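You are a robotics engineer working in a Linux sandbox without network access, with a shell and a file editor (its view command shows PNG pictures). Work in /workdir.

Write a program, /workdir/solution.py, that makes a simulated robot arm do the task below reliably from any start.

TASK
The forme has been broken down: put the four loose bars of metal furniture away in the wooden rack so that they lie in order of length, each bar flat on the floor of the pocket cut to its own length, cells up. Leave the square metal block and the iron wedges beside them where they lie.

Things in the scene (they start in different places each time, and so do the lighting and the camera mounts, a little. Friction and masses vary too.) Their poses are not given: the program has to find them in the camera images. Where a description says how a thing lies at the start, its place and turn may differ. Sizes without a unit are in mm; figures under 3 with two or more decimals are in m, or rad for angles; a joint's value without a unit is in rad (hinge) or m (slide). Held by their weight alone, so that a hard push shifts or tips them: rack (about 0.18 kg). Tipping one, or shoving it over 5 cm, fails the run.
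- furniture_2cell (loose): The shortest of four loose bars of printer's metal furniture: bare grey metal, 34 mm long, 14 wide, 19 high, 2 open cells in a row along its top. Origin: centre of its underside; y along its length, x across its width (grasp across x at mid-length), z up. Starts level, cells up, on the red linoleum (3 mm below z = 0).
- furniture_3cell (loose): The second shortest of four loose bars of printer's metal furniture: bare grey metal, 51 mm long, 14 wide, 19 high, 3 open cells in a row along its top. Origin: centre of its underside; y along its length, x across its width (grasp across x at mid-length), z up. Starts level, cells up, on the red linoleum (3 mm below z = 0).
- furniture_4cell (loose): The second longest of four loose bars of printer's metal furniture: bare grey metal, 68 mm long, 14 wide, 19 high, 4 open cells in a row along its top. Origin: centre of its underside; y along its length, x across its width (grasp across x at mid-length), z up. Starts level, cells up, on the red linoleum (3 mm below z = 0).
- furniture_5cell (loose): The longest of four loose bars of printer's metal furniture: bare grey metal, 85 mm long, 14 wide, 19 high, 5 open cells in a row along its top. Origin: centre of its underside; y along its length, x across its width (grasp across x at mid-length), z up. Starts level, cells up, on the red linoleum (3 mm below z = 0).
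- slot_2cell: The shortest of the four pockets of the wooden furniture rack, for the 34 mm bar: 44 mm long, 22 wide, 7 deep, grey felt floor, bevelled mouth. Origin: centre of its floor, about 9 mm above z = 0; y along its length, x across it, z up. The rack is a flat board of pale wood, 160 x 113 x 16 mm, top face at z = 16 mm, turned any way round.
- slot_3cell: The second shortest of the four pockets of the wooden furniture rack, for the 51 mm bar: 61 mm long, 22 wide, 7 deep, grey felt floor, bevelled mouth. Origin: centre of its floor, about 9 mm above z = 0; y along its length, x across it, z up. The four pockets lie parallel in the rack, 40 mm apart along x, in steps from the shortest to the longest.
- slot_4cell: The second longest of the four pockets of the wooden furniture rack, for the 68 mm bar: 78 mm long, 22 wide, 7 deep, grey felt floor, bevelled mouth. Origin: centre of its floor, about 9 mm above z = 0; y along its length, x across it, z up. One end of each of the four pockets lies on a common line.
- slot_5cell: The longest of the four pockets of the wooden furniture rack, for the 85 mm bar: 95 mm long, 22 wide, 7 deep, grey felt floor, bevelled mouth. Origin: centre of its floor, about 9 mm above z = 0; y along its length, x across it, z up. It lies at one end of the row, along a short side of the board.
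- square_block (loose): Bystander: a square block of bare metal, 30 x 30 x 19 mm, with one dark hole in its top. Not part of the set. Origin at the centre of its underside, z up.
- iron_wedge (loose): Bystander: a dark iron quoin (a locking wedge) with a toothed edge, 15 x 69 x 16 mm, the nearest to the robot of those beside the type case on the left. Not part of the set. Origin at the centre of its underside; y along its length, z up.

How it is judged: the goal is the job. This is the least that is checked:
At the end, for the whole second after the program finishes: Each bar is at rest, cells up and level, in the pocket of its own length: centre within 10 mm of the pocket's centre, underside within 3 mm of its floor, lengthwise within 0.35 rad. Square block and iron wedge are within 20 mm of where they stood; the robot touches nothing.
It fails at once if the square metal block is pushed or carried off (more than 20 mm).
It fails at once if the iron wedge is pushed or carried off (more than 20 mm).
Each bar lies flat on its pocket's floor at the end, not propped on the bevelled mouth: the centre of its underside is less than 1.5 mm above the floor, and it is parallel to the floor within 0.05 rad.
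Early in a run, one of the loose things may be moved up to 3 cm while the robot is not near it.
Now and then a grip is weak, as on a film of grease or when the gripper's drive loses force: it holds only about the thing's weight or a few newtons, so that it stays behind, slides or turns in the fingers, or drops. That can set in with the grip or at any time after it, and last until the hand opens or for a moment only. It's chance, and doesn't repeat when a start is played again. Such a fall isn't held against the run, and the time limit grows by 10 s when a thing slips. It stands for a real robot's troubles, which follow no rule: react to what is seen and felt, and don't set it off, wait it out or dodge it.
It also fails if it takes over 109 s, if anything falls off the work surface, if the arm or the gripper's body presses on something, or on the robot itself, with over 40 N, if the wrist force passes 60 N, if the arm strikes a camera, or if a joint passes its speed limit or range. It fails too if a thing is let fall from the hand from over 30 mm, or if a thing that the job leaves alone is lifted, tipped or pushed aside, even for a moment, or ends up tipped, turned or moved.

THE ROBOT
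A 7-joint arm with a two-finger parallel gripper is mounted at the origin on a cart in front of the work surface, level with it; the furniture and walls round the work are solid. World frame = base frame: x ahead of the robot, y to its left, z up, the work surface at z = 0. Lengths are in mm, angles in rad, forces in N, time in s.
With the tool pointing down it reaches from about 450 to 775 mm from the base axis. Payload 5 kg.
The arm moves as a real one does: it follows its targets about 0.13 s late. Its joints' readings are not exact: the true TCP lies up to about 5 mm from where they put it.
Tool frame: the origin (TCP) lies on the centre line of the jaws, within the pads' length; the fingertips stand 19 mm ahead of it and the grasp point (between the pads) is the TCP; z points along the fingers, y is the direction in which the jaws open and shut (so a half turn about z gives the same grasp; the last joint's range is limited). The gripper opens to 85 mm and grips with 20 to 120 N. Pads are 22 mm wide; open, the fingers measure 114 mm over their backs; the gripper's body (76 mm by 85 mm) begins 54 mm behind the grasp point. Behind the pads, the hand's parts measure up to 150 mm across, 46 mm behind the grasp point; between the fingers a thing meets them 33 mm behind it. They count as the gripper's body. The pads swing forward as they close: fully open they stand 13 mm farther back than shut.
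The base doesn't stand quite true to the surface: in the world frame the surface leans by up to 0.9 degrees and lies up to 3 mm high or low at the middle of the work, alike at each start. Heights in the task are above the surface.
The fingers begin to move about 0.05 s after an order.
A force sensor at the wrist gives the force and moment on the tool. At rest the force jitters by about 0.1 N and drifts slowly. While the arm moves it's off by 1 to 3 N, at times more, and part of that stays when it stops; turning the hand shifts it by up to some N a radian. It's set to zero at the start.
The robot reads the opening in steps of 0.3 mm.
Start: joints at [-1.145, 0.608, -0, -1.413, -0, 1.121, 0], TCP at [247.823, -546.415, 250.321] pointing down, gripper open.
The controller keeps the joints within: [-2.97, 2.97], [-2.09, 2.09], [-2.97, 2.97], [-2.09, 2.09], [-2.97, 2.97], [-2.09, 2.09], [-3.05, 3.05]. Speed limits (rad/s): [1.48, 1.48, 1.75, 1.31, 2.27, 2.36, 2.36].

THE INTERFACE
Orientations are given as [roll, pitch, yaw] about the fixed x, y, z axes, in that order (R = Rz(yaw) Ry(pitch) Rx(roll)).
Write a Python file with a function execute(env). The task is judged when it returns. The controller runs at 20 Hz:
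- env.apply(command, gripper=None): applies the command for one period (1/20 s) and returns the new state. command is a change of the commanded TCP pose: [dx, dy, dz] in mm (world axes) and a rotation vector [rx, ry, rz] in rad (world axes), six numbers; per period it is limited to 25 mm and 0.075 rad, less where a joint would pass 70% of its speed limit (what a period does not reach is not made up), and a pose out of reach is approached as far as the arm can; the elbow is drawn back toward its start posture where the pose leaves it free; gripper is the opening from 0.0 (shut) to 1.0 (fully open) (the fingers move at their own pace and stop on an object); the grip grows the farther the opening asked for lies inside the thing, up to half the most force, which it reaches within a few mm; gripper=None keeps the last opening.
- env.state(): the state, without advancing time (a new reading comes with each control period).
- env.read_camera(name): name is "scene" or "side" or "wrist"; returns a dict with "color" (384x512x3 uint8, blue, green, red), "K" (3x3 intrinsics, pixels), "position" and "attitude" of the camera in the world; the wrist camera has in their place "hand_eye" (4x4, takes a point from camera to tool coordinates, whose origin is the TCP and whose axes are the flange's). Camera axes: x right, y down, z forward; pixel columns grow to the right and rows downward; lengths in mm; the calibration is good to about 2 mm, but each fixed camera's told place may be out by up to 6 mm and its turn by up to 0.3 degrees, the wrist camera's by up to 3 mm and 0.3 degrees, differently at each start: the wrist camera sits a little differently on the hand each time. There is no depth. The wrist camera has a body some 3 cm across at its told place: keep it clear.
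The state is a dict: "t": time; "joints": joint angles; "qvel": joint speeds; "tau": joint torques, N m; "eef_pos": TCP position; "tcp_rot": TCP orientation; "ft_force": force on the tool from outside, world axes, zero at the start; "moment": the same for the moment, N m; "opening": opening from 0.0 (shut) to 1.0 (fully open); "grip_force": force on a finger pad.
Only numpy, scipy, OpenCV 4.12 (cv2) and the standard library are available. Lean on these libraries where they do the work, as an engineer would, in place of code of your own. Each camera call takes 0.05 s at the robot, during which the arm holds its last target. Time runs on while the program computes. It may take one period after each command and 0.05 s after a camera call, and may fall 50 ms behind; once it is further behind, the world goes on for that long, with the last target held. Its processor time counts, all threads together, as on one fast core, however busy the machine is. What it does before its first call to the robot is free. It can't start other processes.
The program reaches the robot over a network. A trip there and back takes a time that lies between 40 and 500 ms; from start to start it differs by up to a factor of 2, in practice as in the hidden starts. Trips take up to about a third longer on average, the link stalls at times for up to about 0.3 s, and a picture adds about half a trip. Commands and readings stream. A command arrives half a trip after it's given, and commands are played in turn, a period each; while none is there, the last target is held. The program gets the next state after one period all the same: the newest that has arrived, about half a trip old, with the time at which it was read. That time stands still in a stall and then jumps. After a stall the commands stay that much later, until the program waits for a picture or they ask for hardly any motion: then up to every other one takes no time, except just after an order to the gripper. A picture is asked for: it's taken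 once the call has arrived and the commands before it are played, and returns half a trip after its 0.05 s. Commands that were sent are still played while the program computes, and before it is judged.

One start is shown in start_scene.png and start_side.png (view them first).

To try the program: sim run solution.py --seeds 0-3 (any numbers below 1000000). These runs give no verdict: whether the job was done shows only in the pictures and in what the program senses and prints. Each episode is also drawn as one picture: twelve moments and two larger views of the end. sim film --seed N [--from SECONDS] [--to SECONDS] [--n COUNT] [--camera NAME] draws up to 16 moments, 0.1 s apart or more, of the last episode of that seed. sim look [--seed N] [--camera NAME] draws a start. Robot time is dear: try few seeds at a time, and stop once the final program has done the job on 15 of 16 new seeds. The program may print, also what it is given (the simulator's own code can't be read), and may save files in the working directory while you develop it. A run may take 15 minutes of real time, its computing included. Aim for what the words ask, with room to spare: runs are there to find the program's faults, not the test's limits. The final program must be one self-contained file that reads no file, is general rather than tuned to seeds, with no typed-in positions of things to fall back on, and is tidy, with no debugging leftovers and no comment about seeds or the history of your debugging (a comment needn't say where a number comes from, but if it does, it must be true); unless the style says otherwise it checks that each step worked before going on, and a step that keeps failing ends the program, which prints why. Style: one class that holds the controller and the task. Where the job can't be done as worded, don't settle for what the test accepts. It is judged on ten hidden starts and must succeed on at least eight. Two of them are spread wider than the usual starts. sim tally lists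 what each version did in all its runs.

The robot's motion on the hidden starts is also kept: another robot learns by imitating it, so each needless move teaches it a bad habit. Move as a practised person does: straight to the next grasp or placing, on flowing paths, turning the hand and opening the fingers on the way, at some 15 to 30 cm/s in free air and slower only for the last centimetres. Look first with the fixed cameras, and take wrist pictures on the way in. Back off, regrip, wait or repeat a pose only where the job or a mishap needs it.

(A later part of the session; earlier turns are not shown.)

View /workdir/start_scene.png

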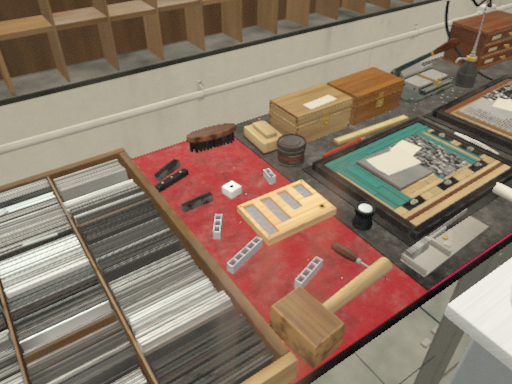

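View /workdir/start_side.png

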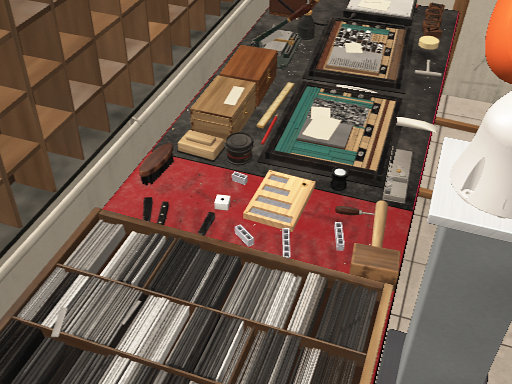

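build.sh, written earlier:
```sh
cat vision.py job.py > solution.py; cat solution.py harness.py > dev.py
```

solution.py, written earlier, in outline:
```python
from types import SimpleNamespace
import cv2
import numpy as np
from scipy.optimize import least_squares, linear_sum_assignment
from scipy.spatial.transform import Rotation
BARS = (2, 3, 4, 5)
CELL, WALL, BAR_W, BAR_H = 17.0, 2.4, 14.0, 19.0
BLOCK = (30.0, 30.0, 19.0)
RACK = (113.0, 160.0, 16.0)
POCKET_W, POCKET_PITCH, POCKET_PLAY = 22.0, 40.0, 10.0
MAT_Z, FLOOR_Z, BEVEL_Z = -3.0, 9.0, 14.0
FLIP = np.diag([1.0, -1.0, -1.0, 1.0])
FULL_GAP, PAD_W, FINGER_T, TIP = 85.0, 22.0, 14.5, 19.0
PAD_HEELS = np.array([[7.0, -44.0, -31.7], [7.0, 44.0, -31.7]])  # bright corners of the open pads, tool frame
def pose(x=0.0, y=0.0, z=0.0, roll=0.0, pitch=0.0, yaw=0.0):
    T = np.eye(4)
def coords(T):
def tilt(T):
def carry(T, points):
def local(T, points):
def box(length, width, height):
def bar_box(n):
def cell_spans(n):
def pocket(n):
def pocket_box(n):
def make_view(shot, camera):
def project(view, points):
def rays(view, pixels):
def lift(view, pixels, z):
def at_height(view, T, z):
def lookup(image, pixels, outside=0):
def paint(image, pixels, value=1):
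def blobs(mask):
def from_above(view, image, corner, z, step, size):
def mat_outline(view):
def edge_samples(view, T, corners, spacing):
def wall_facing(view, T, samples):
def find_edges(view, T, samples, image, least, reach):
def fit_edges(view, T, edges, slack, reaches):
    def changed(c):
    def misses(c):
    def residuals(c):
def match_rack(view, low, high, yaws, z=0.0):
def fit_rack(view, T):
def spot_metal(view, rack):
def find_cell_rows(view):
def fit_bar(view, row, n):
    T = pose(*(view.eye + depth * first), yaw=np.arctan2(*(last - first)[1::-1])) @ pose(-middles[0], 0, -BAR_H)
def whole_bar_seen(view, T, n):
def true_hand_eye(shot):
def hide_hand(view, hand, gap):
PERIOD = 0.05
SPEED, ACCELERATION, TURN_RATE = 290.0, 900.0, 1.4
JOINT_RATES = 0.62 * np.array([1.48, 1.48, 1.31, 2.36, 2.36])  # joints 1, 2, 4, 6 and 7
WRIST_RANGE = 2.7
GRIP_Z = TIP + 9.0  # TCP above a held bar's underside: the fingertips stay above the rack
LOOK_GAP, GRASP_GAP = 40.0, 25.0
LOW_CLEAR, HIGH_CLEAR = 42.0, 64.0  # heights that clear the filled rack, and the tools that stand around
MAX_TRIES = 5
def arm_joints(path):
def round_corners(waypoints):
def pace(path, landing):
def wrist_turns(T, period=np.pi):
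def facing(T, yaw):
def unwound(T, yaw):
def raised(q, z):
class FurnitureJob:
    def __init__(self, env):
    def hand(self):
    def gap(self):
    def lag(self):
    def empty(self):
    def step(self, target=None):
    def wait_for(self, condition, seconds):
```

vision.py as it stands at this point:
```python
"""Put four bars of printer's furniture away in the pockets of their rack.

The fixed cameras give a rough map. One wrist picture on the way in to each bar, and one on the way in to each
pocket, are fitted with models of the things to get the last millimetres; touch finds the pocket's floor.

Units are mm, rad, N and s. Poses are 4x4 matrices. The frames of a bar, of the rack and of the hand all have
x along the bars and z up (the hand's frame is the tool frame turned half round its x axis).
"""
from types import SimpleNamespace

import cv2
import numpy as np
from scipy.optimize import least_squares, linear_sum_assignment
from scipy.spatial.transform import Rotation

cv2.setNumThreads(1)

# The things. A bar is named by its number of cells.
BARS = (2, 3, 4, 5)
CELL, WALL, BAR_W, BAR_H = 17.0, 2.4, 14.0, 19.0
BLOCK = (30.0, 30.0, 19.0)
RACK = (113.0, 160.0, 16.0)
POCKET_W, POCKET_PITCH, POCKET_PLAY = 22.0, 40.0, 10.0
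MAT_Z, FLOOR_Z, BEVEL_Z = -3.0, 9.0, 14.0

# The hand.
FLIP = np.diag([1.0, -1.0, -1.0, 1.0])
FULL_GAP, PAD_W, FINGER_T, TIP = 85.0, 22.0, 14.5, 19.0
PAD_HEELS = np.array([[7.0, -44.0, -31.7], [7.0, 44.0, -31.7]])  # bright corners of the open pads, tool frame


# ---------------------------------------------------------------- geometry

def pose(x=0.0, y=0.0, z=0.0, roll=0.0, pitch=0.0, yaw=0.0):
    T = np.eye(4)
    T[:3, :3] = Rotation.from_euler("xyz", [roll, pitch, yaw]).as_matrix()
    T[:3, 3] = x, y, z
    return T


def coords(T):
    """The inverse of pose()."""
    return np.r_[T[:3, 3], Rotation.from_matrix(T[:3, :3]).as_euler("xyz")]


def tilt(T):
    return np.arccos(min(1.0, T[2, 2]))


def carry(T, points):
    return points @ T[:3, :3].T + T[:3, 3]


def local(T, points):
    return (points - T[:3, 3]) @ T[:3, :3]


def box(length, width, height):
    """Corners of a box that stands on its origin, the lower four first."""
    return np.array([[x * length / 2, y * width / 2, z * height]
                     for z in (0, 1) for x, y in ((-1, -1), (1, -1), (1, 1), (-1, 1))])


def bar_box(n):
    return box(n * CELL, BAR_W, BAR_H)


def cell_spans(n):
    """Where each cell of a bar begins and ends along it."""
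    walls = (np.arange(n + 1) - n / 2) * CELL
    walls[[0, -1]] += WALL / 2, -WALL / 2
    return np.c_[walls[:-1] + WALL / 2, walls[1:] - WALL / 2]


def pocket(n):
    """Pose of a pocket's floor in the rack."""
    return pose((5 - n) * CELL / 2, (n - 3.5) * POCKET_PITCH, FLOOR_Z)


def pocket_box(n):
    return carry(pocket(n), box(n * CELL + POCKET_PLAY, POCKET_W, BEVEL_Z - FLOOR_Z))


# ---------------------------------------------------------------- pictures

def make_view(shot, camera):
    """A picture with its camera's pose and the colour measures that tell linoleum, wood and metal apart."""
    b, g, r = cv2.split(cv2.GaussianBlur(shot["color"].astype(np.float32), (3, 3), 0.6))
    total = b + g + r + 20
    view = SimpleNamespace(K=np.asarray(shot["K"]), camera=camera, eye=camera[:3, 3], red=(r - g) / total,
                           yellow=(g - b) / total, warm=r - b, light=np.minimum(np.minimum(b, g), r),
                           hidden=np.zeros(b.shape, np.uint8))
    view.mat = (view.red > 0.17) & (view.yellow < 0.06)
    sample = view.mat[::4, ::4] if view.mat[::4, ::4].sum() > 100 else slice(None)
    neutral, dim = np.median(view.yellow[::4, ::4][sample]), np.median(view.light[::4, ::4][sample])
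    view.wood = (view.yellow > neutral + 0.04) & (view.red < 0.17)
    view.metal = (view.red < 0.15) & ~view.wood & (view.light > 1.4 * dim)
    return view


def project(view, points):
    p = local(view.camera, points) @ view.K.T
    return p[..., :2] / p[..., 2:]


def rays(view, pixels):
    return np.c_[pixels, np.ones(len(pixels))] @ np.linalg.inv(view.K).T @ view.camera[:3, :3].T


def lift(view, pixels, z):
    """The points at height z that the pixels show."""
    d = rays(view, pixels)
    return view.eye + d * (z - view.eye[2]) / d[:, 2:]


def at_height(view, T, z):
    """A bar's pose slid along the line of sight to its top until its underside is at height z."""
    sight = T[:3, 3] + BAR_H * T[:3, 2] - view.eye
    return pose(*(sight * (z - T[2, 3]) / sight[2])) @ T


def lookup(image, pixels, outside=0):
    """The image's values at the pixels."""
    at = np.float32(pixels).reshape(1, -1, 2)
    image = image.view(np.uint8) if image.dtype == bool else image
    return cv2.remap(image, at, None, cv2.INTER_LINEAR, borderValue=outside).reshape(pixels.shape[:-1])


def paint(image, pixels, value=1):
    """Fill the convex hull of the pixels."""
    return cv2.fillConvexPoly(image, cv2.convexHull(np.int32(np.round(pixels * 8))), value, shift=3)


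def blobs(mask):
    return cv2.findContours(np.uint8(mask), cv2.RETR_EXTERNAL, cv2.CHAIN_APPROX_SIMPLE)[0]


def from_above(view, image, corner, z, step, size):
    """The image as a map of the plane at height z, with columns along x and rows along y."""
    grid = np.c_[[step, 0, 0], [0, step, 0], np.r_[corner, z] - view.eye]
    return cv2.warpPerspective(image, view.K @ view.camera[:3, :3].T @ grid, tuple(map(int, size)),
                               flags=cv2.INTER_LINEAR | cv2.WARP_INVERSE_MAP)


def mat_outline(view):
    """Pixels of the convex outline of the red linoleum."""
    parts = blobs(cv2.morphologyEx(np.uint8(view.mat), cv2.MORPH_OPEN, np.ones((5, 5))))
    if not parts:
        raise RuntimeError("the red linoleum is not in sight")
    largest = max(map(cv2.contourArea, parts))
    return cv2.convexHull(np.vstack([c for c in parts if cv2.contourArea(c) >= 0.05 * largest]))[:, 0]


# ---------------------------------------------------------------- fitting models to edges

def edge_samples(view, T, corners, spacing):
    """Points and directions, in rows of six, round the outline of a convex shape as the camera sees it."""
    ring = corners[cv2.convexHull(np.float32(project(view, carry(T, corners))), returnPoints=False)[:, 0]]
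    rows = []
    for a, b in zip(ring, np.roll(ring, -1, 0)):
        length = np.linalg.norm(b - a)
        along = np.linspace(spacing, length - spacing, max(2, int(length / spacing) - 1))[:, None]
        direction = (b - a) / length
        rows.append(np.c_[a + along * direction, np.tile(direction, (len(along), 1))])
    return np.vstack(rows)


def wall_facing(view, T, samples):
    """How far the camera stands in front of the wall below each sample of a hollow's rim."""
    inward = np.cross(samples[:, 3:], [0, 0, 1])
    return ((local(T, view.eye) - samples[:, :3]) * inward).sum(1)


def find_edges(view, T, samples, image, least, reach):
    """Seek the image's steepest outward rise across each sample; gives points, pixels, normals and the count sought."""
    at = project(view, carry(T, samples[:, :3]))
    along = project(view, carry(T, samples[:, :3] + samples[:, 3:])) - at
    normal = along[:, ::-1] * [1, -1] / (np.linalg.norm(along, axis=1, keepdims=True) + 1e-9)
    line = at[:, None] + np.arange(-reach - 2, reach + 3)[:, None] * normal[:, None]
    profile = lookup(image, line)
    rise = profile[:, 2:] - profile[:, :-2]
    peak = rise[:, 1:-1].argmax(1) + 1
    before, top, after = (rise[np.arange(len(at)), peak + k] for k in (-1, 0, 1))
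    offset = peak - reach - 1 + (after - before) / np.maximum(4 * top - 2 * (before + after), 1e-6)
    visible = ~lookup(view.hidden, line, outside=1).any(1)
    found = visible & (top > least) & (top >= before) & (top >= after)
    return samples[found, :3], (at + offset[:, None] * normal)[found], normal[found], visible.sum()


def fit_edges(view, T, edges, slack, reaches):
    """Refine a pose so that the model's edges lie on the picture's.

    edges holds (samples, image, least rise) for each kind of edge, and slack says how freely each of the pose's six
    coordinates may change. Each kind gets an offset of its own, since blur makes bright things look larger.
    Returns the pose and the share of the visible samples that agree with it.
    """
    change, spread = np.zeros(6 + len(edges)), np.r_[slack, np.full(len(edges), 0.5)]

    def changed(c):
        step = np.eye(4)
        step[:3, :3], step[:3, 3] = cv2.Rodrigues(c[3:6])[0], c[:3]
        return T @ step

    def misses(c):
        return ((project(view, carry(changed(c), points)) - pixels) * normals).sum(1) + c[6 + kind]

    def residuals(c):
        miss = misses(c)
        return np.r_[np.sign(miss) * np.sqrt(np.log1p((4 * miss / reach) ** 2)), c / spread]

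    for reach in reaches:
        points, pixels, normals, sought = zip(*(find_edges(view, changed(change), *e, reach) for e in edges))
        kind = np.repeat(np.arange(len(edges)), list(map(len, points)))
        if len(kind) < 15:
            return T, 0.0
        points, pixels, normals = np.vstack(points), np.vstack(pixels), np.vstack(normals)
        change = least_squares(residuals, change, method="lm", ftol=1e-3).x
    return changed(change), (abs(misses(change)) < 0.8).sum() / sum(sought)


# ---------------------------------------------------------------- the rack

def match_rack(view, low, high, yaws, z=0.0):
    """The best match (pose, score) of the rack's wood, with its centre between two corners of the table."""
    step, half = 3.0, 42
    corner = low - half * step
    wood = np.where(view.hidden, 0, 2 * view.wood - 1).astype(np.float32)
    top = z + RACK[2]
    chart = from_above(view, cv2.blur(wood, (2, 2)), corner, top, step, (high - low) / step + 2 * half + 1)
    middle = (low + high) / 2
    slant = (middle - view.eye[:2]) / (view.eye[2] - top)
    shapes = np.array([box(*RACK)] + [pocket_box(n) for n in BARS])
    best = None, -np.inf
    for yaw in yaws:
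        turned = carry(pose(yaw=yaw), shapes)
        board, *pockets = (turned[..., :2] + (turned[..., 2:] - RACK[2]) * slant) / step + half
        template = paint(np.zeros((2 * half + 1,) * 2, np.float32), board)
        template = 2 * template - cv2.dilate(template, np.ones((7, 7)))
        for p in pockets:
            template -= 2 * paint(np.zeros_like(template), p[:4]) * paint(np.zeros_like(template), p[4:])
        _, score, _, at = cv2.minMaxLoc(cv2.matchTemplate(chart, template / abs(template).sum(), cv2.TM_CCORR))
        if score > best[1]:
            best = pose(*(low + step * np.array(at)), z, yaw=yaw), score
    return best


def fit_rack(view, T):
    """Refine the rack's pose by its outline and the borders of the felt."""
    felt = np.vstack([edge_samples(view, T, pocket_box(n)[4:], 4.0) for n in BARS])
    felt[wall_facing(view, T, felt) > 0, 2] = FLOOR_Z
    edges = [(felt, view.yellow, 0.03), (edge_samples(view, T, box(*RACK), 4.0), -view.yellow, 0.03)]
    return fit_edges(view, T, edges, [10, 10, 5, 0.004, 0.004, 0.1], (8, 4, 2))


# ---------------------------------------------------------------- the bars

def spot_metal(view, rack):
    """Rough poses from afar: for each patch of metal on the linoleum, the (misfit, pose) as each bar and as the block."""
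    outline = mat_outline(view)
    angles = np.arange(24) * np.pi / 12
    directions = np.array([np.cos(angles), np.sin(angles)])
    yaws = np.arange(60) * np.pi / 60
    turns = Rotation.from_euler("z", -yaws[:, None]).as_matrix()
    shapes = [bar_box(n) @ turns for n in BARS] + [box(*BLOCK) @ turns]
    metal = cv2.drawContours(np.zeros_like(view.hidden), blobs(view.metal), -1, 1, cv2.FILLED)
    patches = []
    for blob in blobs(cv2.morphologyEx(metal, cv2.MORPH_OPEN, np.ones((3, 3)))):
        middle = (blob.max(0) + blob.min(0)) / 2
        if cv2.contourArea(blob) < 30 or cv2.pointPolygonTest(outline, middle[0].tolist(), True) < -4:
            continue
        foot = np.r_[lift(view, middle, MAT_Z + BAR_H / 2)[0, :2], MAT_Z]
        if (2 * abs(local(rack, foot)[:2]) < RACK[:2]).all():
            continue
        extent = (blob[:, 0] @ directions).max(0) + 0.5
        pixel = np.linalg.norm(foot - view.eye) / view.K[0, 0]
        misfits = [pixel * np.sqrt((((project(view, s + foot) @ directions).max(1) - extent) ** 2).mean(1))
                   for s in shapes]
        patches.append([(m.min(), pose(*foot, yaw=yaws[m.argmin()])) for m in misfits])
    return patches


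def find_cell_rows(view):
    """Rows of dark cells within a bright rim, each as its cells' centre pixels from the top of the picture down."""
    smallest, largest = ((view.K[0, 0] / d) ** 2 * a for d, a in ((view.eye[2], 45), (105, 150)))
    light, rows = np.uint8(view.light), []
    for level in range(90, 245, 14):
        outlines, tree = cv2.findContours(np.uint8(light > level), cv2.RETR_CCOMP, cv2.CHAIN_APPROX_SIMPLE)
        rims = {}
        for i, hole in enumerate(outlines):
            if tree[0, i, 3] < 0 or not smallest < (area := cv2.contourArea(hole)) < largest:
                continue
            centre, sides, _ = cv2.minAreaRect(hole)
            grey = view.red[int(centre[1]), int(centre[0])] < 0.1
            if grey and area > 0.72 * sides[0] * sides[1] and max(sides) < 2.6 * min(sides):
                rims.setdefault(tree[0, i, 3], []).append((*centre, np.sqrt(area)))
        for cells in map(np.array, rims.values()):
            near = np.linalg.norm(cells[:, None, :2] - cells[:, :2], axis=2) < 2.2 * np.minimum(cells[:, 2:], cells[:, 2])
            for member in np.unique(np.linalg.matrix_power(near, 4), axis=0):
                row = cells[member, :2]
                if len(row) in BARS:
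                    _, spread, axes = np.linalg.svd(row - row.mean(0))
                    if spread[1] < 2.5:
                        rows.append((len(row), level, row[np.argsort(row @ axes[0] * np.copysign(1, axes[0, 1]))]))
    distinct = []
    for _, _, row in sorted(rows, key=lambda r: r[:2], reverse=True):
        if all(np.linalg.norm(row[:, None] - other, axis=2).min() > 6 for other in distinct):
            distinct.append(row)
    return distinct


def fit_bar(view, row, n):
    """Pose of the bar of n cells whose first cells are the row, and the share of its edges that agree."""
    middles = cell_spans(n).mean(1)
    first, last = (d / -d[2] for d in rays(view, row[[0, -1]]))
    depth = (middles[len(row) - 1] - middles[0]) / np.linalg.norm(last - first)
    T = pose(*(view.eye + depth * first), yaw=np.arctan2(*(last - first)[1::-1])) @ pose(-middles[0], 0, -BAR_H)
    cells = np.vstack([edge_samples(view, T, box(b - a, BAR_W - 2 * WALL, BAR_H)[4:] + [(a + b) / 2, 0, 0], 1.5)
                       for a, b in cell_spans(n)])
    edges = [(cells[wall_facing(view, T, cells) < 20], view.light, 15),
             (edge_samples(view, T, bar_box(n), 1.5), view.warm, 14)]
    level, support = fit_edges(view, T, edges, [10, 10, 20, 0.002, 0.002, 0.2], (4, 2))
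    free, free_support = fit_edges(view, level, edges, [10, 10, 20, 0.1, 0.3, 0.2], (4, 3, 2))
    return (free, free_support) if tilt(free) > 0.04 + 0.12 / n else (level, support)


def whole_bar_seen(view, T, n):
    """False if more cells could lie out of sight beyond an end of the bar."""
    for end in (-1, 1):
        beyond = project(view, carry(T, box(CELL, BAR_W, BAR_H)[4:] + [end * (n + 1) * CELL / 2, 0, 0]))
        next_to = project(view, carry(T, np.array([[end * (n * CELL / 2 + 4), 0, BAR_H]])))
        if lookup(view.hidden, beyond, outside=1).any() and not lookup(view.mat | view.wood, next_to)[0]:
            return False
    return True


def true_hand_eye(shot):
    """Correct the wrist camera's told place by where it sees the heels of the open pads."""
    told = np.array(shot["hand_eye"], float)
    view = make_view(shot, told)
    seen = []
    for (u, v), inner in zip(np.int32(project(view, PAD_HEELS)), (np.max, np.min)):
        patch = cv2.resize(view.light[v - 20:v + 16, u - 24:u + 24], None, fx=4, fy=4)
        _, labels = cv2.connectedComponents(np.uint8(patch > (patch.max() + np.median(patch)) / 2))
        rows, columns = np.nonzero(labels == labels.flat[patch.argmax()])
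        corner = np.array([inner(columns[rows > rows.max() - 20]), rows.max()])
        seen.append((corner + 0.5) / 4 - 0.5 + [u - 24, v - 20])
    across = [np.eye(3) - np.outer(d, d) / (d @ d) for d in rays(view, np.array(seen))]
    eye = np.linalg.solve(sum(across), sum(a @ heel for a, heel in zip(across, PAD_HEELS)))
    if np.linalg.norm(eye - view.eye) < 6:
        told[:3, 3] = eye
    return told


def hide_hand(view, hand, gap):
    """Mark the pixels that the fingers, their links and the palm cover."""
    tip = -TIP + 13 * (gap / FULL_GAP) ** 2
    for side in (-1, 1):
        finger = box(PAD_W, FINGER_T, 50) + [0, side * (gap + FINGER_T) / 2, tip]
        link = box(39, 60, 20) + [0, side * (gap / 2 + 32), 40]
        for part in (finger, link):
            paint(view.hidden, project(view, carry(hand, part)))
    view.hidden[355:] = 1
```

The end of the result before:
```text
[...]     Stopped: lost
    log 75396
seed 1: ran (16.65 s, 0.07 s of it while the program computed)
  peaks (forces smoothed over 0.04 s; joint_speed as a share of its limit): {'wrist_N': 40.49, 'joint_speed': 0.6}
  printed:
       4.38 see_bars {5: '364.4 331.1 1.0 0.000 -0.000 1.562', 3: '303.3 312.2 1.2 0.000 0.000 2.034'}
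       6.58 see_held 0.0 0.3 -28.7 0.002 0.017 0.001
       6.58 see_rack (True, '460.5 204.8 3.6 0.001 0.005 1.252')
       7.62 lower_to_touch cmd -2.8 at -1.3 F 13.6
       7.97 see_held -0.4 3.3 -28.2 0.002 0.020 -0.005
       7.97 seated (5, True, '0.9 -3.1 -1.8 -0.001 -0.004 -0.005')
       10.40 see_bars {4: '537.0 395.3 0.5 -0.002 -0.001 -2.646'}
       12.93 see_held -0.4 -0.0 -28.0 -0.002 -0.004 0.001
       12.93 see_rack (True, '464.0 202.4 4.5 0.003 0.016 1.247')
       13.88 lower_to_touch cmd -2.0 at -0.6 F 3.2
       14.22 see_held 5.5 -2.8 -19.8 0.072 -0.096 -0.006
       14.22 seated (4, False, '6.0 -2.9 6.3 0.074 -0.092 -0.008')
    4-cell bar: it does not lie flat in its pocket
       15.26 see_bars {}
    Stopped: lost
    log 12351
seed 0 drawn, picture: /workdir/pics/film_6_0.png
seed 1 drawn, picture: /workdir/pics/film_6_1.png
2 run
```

```bash
cd /workdir; cat > show.py <<'E'
import pickle,sys,cv2,numpy as np
np.set_printoptions(precision=1,suppress=True,linewidth=200)
L=pickle.load(open(f'data/run_{sys.argv[1]}.pkl','rb')); a,b=map(float,sys.argv[2:4]); ims=[]; t=0
c,d=map(float,sys.argv[4:6]) if len(sys.argv)>4 else (0,999)
cmd=L[0][2]['eef_pos'].copy()
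for k,x,r in L:
    if k=='cam':
        if c<=t<=d: im=r['color'].copy(); cv2.putText(im,'%.2f'%t,(5,20),0,.7,(0,255,255),2); ims.append(im)
        continue
    t=r['t']
    if k=='apply': cmd+=x[0][:3]
    if a<=t<=b: print('%.2f'%t,k[0],cmd,x and x[1],r['eef_pos'],'gap %.1f grip %.1f'%(r['opening']*85,r['grip_force']),r['ft_force'])
if c==0: ims=ims[3:]
ims=ims[:16]; ims+=[ims[0]*0]*(-len(ims)%4)
cv2.imwrite('m.png',np.vstack([np.hstack(ims[i:i+4]) for i in range(0,len(ims),4)]))
E
python3 show.py 75396 7.5 8.9;python3 show.py 12351 4.9 5.9; python3 show.py 12351 13.4 14.6
```

View /workdir/m.png

```text
7.54 a [385.6 222.8  42.8] None [386.2 222.5  49.3] gap 12.1 grip 59.8 [ 0.2  0.9 -1.2]
7.60 a [385.6 222.8  42.4] None [385.8 222.7  46.5] gap 12.1 grip 59.8 [ 0.4  0.2 -2. ]
7.65 a [385.6 222.8  42. ] None [385.7 222.7  44.7] gap 12.1 grip 59.8 [ 0.1 -0.1 -1.7]
7.70 a [385.6 222.8  41.6] None [385.6 222.7  43.6] gap 12.1 grip 59.8 [ 0.2  0.3 -1.5]
7.75 a [385.6 222.8  41.2] None [385.6 222.7  42.9] gap 12.1 grip 59.8 [ 0.2  0.3 -1.4]
7.79 a [385.6 222.8  40.8] None [385.6 222.8  42.4] gap 12.1 grip 59.8 [ 0.5  0.5 -1.3]
7.85 a [385.6 222.8  40.4] None [385.6 222.8  41.9] gap 12.1 grip 59.8 [ 0.5  0.1 -1.1]
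7.90 a [385.6 222.8  40. ] None [385.6 222.8  41.4] gap 12.1 grip 59.8 [ 0.4  0.4 -1. ]
7.95 a [385.6 222.8  39.6] None [385.6 222.8  41. ] gap 12.1 grip 59.8 [ 0.3  0.2 -1.1]
8.00 a [385.6 222.8  39.2] None [385.6 222.8  40.6] gap 12.1 grip 60.4 [-0.1  0.3 -0.1]
8.04 a [385.6 222.8  38.8] None [385.6 222.8  40.3] gap 12.1 grip 66.2 [-1.   0.1  8.8]
8.09 a [385.6 222.8  38.8] 0.29411764705882354 [385.6 222.8  40.1] gap 12.1 grip 74.1 [-3.2 -1.1 23.3]
8.14 a [385.6 222.8  38.8] None [385.7 222.8  39.8] gap 12.1 grip 82.6 [-5.5 -2.4 38.8]
8.19 a [385.6 222.8  38.8] None [385.7 222.9  39.7] gap 14.5 grip 19.0 [-5.7 -2.5 37.7]
8.25 a [385.6 222.8  38.8] None [385.6 222.9  39.5] gap 22.8 grip 17.9 [-8.  -1.2 36.6]
8.39 s [385.6 222.8  38.8] None [385.7 223.   39.3] gap 24.8 grip 18.5 [-7.1 -1.3 37.3]
8.44 a [385.6 222.8  40.5] None [385.7 223.   39.3] gap 24.8 grip 18.5 [-7.3 -1.1 37.5]
8.49 a [385.6 222.8  43.2] None [385.7 223.   39.3] gap 24.8 grip 18.5 [-6.9 -1.2 37. ]
8.55 a [385.6 222.8  48.6] None [385.6 223.   39.6] gap 24.8 grip 8.4 [-3.9  0.1 16.3]
8.59 a [385.6 222.8  56.1] None [385.6 222.9  40.4] gap 25.1 grip 0.0 [ 0.1 -0.1 -1.5]
8.64 a [385.6 222.8  65.9] None [385.5 222.8  42.6] gap 25.1 grip 0.0 [-0.  -0.7 -1.8]
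8.70 a [385.6 222.8  77.8] None [385.5 222.7  47.5] gap 25.1 grip 0.1 [ 0.2 -0.4 -1.9]
8.74 a [385.6 222.8  91.6] 0.47058823529411764 [385.5 222.7  52.7] gap 25.1 grip 0.0 [ 0.9  0.1 -1.8]
8.79 a [385.6 222.8 105.9] None [385.5 222.7  60.9] gap 25.1 grip 0.0 [ 0.8  0.1 -2.1]
8.85 a [385.6 222.8 119. ] None [385.6 222.8  73.2] gap 29.6 grip 0.0 [-0.7  0.4 -2.3]
8.90 a [385.6 222.8 130. ] None [385.7 222.8  85.5] gap 37.0 grip 0.0 [ 0.2 -1.  -1.2]
4.93 a [364.4 331.1  32.8] None [364.5 330.9  45.7] gap 25.1 grip 0.0 [-0.6  0.1 -0.7]
4.98 a [364.4 331.1  30. ] None [364.4 331.   41.8] gap 25.1 grip 0.0 [-0.8 -0.7  0.5]
5.03 a [364.4 331.1  29. ] None [364.4 331.   38.2] gap 25.1 grip 0.0 [-0.4 -0.   0.3]
5.08 a [364.4 331.1  29. ] None [364.4 331.   34.9] gap 25.1 grip 0.0 [-0.6  0.6 -0.5]
5.13 a [364.4 331.1  29. ] None [364.4 331.   32.2] gap 25.1 grip 0.0 [ 0.4  0.3 -0.5]
5.18 a [364.4 331.1  29. ] 0.0 [364.3 331.   30.6] gap 25.1 grip 0.0 [-0.3  0.3 -0. ]
5.23 a [364.4 331.1  29. ] None [364.3 331.   29.7] gap 25.1 grip 0.0 [-0.   0.8 -0.1]
5.28 a [364.4 331.1  29. ] None [364.4 331.   29.3] gap 20.4 grip 0.0 [-0.2  0.5 -0.3]
5.33 a [364.4 331.1  29. ] None [364.4 331.   29.1] gap 13.3 grip 24.3 [-1.7 -1.3 22.1]
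5.38 a [364.4 331.1  30.1] None [364.5 331.1  29.3] gap 12.1 grip 59.3 [-1.3 -1.4 14. ]
5.43 a [364.4 331.1  33.3] None [364.5 331.1  29.3] gap 12.1 grip 59.4 [-1.9 -2.  15.7]
5.48 a [364.4 331.1  38.7] None [364.4 331.1  29.5] gap 12.1 grip 58.6 [-0.1  0.5 -1.9]
5.53 a [364.4 331.1  46.2] None [364.3 331.   30.5] gap 12.1 grip 58.6 [ 0.2  0.3 -2.1]
5.58 a [364.5 330.8  54. ] None [364.3 330.9  33. ] gap 12.1 grip 58.6 [-0.3  0.1 -2.8]
5.63 a [365.3 328.5  60.2] None [364.3 330.9  37.5] gap 12.1 grip 58.6 [ 0.1  0.5 -2.3]
5.68 a [367.3 323.1  65.4] None [364.4 330.9  43.4] gap 12.1 grip 58.6 [-0.3  0.7 -2. ]
5.73 a [370.3 314.9  69.3] None [364.6 330.3  50. ] gap 12.1 grip 58.6 [-1.1  2.3 -0.6]
5.78 a [374.2 304.3  71.9] None [365.5 328.3  56.3] gap 12.1 grip 58.6 [-0.8  2.2 -0.9]
5.83 a [378.8 291.7  73.2] None [367.1 324.   61.8] gap 12.1 grip 58.6 [-0.9  2.5 -0. ]
5.88 a [383.7 278.3  73.5] None [369.7 317.2  66.2] gap 12.1 grip 58.6 [-1.4  2.5 -0.4]
13.43 a [448.2 217.8  43. ] None [448.  217.9  49. ] gap 12.1 grip 59.5 [-0.3  1.9 -0.8]
13.48 a [448.2 217.8  42.6] None [448.1 217.8  46.5] gap 12.1 grip 59.5 [-0.4  1.6 -1.1]
13.53 a [448.2 217.8  42.2] None [448.1 217.8  44.8] gap 12.1 grip 59.5 [-0.2  1.7 -1.1]
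13.58 a [448.2 217.8  41.8] None [448.1 217.8  43.7] gap 12.1 grip 59.5 [-0.7  1.5 -0.9]
13.63 a [448.2 217.8  41.4] None [448.1 217.8  43. ] gap 12.1 grip 59.5 [-0.3  1.4 -1. ]
13.68 a [448.2 217.8  41. ] None [448.1 217.8  42.5] gap 12.1 grip 59.5 [-0.2  1.6 -0.5]
13.73 a [448.2 217.8  40.6] None [448.1 217.8  42. ] gap 12.1 grip 59.5 [-0.3  2.  -0.8]
13.78 a [448.2 217.8  40.2] None [448.2 217.8  41.6] gap 12.1 grip 59.5 [-0.2  1.8 -0.8]
13.83 a [448.2 217.8  39.8] None [448.2 217.8  41.2] gap 12.1 grip 59.5 [ 0.2  1.8 -1. ]
13.88 a [448.2 217.8  39.4] None [448.2 217.8  40.8] gap 12.1 grip 60.0 [-0.4  2.5  3.2]
13.93 a [448.2 217.8  39.4] 0.29411764705882354 [448.2 217.8  40.5] gap 12.1 grip 62.2 [-4.2  1.1 21.4]
13.98 a [448.2 217.8  39.4] None [448.3 217.8  40.4] gap 12.1 grip 64.1 [-7.  -0.1 35.9]
14.03 a [448.2 217.8  39.4] None [448.3 217.9  40. ] gap 16.8 grip 2.9 [-4.8  2.6  4.9]
14.08 a [448.2 217.8  39.4] None [448.2 217.9  39.7] gap 23.9 grip 3.8 [-1.5  2.8  7.6]
14.22 s [448.2 217.8  39.4] None [448.2 217.9  39.6] gap 24.8 grip 5.5 [-2.8  2.8 10.8]
14.27 a [448.2 217.8  41.1] None [448.2 217.9  39.6] gap 24.8 grip 5.5 [-2.9  2.8 11. ]
14.32 a [448.2 217.8  43.6] None [448.2 217.9  39.6] gap 24.8 grip 4.7 [-2.9  3.1  9.1]
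14.37 a [448.2 217.8  48.7] None [448.2 217.9  40. ] gap 25.1 grip 0.0 [-0.6  1.9 -0.8]
14.42 a [448.2 217.8  56. ] None [448.1 217.8  41.3] gap 25.1 grip 0.0 [-0.5  1.8 -1.3]
14.47 a [448.2 217.8  65.3] None [448.1 217.7  43.6] gap 25.1 grip 0.0 [-0.4  2.5 -2. ]
14.52 a [448.2 217.8  76.8] None [448.  217.7  47.8] gap 25.1 grip 0.0 [-0.8  2.3 -1.9]
14.57 a [448.2 217.8  90.2] 0.47058823529411764 [448.1 217.7  53.9] gap 25.1 grip 0.0 [-0.7  2.  -2.3]
```

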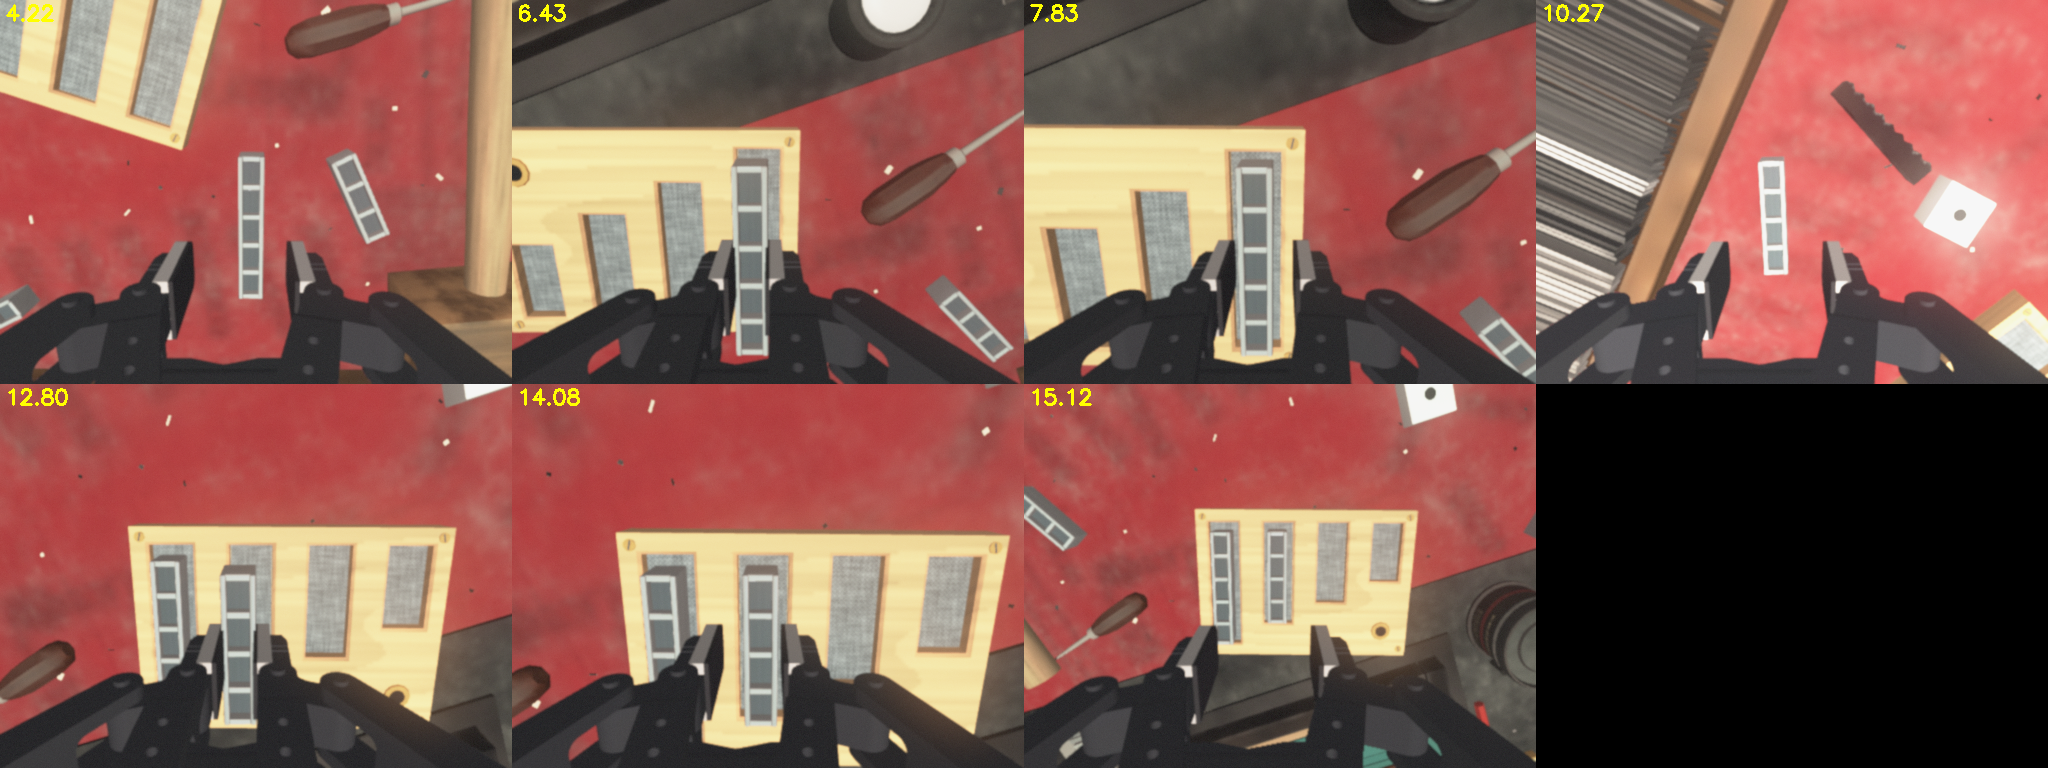

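```bash
cd /workdir; python3 - <<'E'
s=open('vision.py').read()
a=s.index('def find_cell_rows'); b=s.index('def whole_bar_seen')
s=s[:a]+'''def find_cells(view):
    """Corner pixels of the grey four-sided hollows that have a brighter rim all round."""
    smallest, largest = ((view.K[0, 0] / d) ** 2 * a for d, a in ((view.eye[2], 60), (105, 150)))
    cells = {}
    for level in range(240, 80, -8):
        outlines, tree = cv2.findContours(np.uint8(view.light > level), cv2.RETR_CCOMP, cv2.CHAIN_APPROX_SIMPLE)
        for i, hole in enumerate(outlines):
            if tree[0, i, 3] < 0 or not smallest < (area := cv2.contourArea(hole)) < largest:
                continue
            (u, v), sides, _ = frame = cv2.minAreaRect(hole)
            hollow = view.red[int(v), int(u)] < 0.1 and view.light[int(v), int(u)] < level - 8
            if (hollow and area > 0.72 * sides[0] * sides[1] and max(sides) < 2.4 * min(sides)
                    and all(abs(u - a) + abs(v - b) > 8 for a, b in cells)):
                cells[u, v] = cv2.boxPoints(frame)
    return np.array(list(cells.values()), float).reshape(-1, 4, 2)


def find_cell_rows(view):
    """Evenly spaced rows of like cells, each as its cells' centre pixels from the top of the picture down."""
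    corners = find_cells(view)
    centres = corners.mean(1)
    size = np.sqrt([cv2.contourArea(np.float32(c)) for c in corners])

    def neighbours(i, j):
        stride = centres[j] - centres[i]
        widths = np.ptp(corners[[i, j]] @ [stride[1], -stride[0]], axis=1)
        return 0.5 < np.linalg.norm(stride) / (size[i] + size[j]) < 1.05 and widths.max() < 1.25 * widths.min()

    rows = []
    for row in map(list, permutations(range(len(centres)), 2)):
        if centres[row[0], 1] <= centres[row[1], 1] + 1 and neighbours(*row):
            while len(row) < max(BARS):
                miss = np.linalg.norm(centres - 2 * centres[row[-1]] + centres[row[-2]], axis=1)
                if miss.min() > 0.3 * size[row[-1]] or not neighbours(row[-1], miss.argmin()):
                    break
                row.append(miss.argmin())
            rows.append(row)
    distinct = []
    for row in sorted(rows, key=len, reverse=True):
        if all(set(row).isdisjoint(other) for other in distinct):
            distinct.append(row)
    return [centres[row] for row in distinct]


def fit_bar(view, row, n):
    """Pose of the bar of n cells whose first cells are the row, and the share of its edges that agree."""
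    middles = cell_spans(n).mean(1)
    first, last = (d / -d[2] for d in rays(view, row[[0, -1]]))
    depth = (middles[len(row) - 1] - middles[0]) / np.linalg.norm(last - first)
    T = pose(*(view.eye + depth * first), yaw=np.arctan2(*(last - first)[1::-1])) @ pose(-middles[0], 0, -BAR_H)
    cells = np.vstack([edge_samples(view, T, box(b - a, BAR_W - 2 * WALL, BAR_H)[4:] + [(a + b) / 2, 0, 0], 1.5)
                       for a, b in cell_spans(n)])
    edges = [(cells, view.light, 12), (edge_samples(view, T, bar_box(n)[4:], 1.5), -view.white, 12)]
    level, support = fit_edges(view, T, edges, [10, 10, 20, 0.002, 0.002, 0.2], (3, 2))
    free, free_support = fit_edges(view, level, edges, [10, 10, 20, 0.02, 0.3, 0.2], (3, 2, 2))
    return (free, free_support) if tilt(free) > 0.03 + 0.25 / n and free_support >= support else (level, support)


'''+s[b:]
s=s.replace("from types","from itertools import permutations\nfrom types")
s=s.replace("warm=r - b, ","")
s=s.replace("    view.mat = (","    view.white = view.light - 0.3 * (r - b)\n    view.mat = (")
open('vision.py','w').write(s)
E
cat > offline.py <<'E'
import pickle,glob,time,sys
from solution import *
np.set_printoptions(precision=3,suppress=True,linewidth=200)
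def views(f):
    L=pickle.load(open(f,'rb'))
    if 'p2_' in f: S=[(L[i][1],L[i][2]) for i in (2,4,6,8,10,12)]
    else: S=[(r,next(x[2] for x in L[i+1:] if x[0]!='cam')) for i,(k,n,r) in enumerate(L) if k=='cam' and n=='wrist']
    HE=true_hand_eye(S[0][0])
    for c,s in S[1:]:
        tool=pose(*s['eef_pos'],*s['tcp_rot']); v=make_view(c,tool@HE); hide_hand(v,tool@FLIP,s['opening']*85); v.color=c['color']; v.t=s['t']; v.hand=tool@FLIP
        yield v
if __name__=='__main__':
  for f in sys.argv[1:]:
    print(f)
    for v in views(f):
        t=time.time(); rows=find_cell_rows(v); t=time.time()-t
        if not rows: print('%.2f'%v.t,'none')
        for r in rows:
            T,s=fit_bar(v,r,len(r)); print('%.2f'%v.t,len(r),coords(T),'%.2f'%s,whole_bar_seen(v,T,len(r)),'dz %.1f'%(T[2,3]-v.hand[2,3]),'%.3f'%t)
E
sh build.sh; python3 offline.py data/p2* data/run*
```

```text
data/p2_460.pkl
4.47 5 [365.297 329.586   1.616   0.      0.      1.561] 1.00 True dz -248.4 0.005
4.47 2 [660.42  191.748  -0.336  -0.      0.      0.835] 1.00 True dz -250.3 0.005
4.47 2 [522.876 388.099   0.345  -0.      0.      0.484] 1.00 False dz -249.7 0.005
8.55 5 [364.863 329.025   2.354  -0.      0.     -1.58 ] 1.00 True dz -87.6 0.005
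8.55 2 [303.635 320.632  10.536   0.     -0.     -1.108] 0.95 False dz -79.5 0.005
10.43 2 [659.073 190.546   1.293  -0.      0.     -2.311] 1.00 True dz -88.7 0.004
12.30 3 [366.195 311.428   7.372   0.      0.     -1.581] 0.89 False dz -72.6 0.004
16.87 none
data/p2_505.pkl
4.78 5 [654.747 295.454  -2.013  -0.     -0.     -2.985] 0.79 True dz -252.0 0.006
4.78 4 [530.597 356.787  -0.614   0.     -0.      2.573] 0.79 True dz -250.6 0.006
4.78 3 [419.265 394.317   0.245  -0.     -0.      0.831] 0.98 True dz -249.8 0.006
4.78 2 [477.46  324.541   1.035   0.      0.      1.569] 0.85 True dz -249.0 0.006
8.93 4 [530.184 354.801   0.265   0.      0.     -0.569] 1.00 True dz -89.7 0.005
8.93 3 [419.665 392.059   2.111  -0.      0.     -2.312] 1.00 True dz -87.9 0.005
8.93 2 [476.828 322.821   0.752  -0.      0.     -1.576] 1.00 True dz -89.2 0.005
11.28 5 [652.943 293.395  -0.092  -0.     -0.     -2.986] 0.99 True dz -90.1 0.005
13.89 4 [645.268 291.669   0.44   -0.      0.     -2.983] 0.89 False dz -79.6 0.004
18.51 none
data/p2_515.pkl
4.50 4 [652.118 244.245   0.51   -0.      0.      1.967] 1.00 True dz -249.5 0.006
4.50 4 [401.901 348.127   2.748   0.     -0.     -2.728] 1.00 False dz -247.2 0.006
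4.50 2 [340.318 392.541  -2.013   0.     -0.      1.781] 1.00 False dz -252.0 0.006
8.87 2 [340.659 390.488   1.719  -0.      0.     -1.357] 1.00 True dz -88.3 0.006
8.87 2 [334.346 319.265  14.788   0.     -0.     -1.166] 0.96 False dz -75.2 0.006
11.13 5 [391.888 345.523   2.164  -0.     -0.     -2.725] 1.00 True dz -87.8 0.006
11.13 3 [330.157 317.533   1.67    0.     -0.      1.976] 1.00 True dz -88.3 0.006
13.05 5 [392.757 345.233   2.963  -0.      0.     -2.729] 1.00 False dz -77.0 0.004
14.97 4 [650.766 243.992   0.385   0.      0.     -1.177] 0.99 True dz -79.6 0.004
data/run_12351.pkl
4.38 5 [364.411 330.534   1.601   0.      0.      1.562] 1.00 True dz -81.6 0.004
4.38 3 [303.912 311.728   2.044   0.      0.      2.033] 1.00 True dz -81.1 0.004
6.58 5 [404.769 219.531  39.202  -0.      0.001   1.252] 0.88 True dz -28.5 0.003
6.58 3 [304.958 310.33    1.521   0.      0.      2.031] 0.00 False dz -66.2 0.003
7.97 5 [406.605 222.988  11.28   -0.      0.001   1.246] 0.91 False dz -27.8 0.003
10.40 4 [537.785 395.421   1.349  -0.      0.     -2.646] 1.00 True dz -85.4 0.006
12.93 4 [444.343 219.624  40.402  -0.      0.     -1.891] 0.92 False dz -27.4 0.004
12.93 3 [413.184 238.018  14.279  -0.     -0.     -1.905] 0.94 False dz -53.5 0.004
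14.22 4 [452.395 217.62   14.803  -0.     -0.     -1.9  ] 0.81 True dz -24.8 0.004
14.22 2 [421.437 246.169  16.115   0.     -0.     -1.914] 0.85 False dz -23.5 0.004
15.26 4 [412.679 225.915  11.237  -0.004  -0.153  -1.881] 1.00 False dz -142.4 0.004
15.26 4 [452.087 216.808  13.866  -0.     -0.     -1.903] 0.88 True dz -139.7 0.004
15.26 2 [315.967 302.013  15.387   0.      0.     -1.106] 0.94 False dz -138.2 0.004
data/run_75396.pkl
4.15 5 [664.296 223.535  -0.579  -0.      0.      1.004] 1.00 True dz -82.6 0.005
4.15 2 [610.986 272.488   4.671  -0.     -0.      1.441] 0.93 False dz -77.4 0.005
6.99 5 [400.283 213.514  37.754   0.      0.001   1.677] 0.99 True dz -27.7 0.003
8.39 5 [390.352 222.028  11.612  -0.      0.001   1.677] 0.95 True dz -27.7 0.004
9.40 5 [392.599 223.163  12.133  -0.      0.      1.677] 1.00 True dz -140.3 0.004
10.23 5 [391.473 222.347   9.273  -0.      0.001   1.677] 1.00 True dz -79.3 0.004
11.08 5 [391.438 222.315  11.223  -0.      0.001   1.675] 1.00 True dz -142.7 0.004
```

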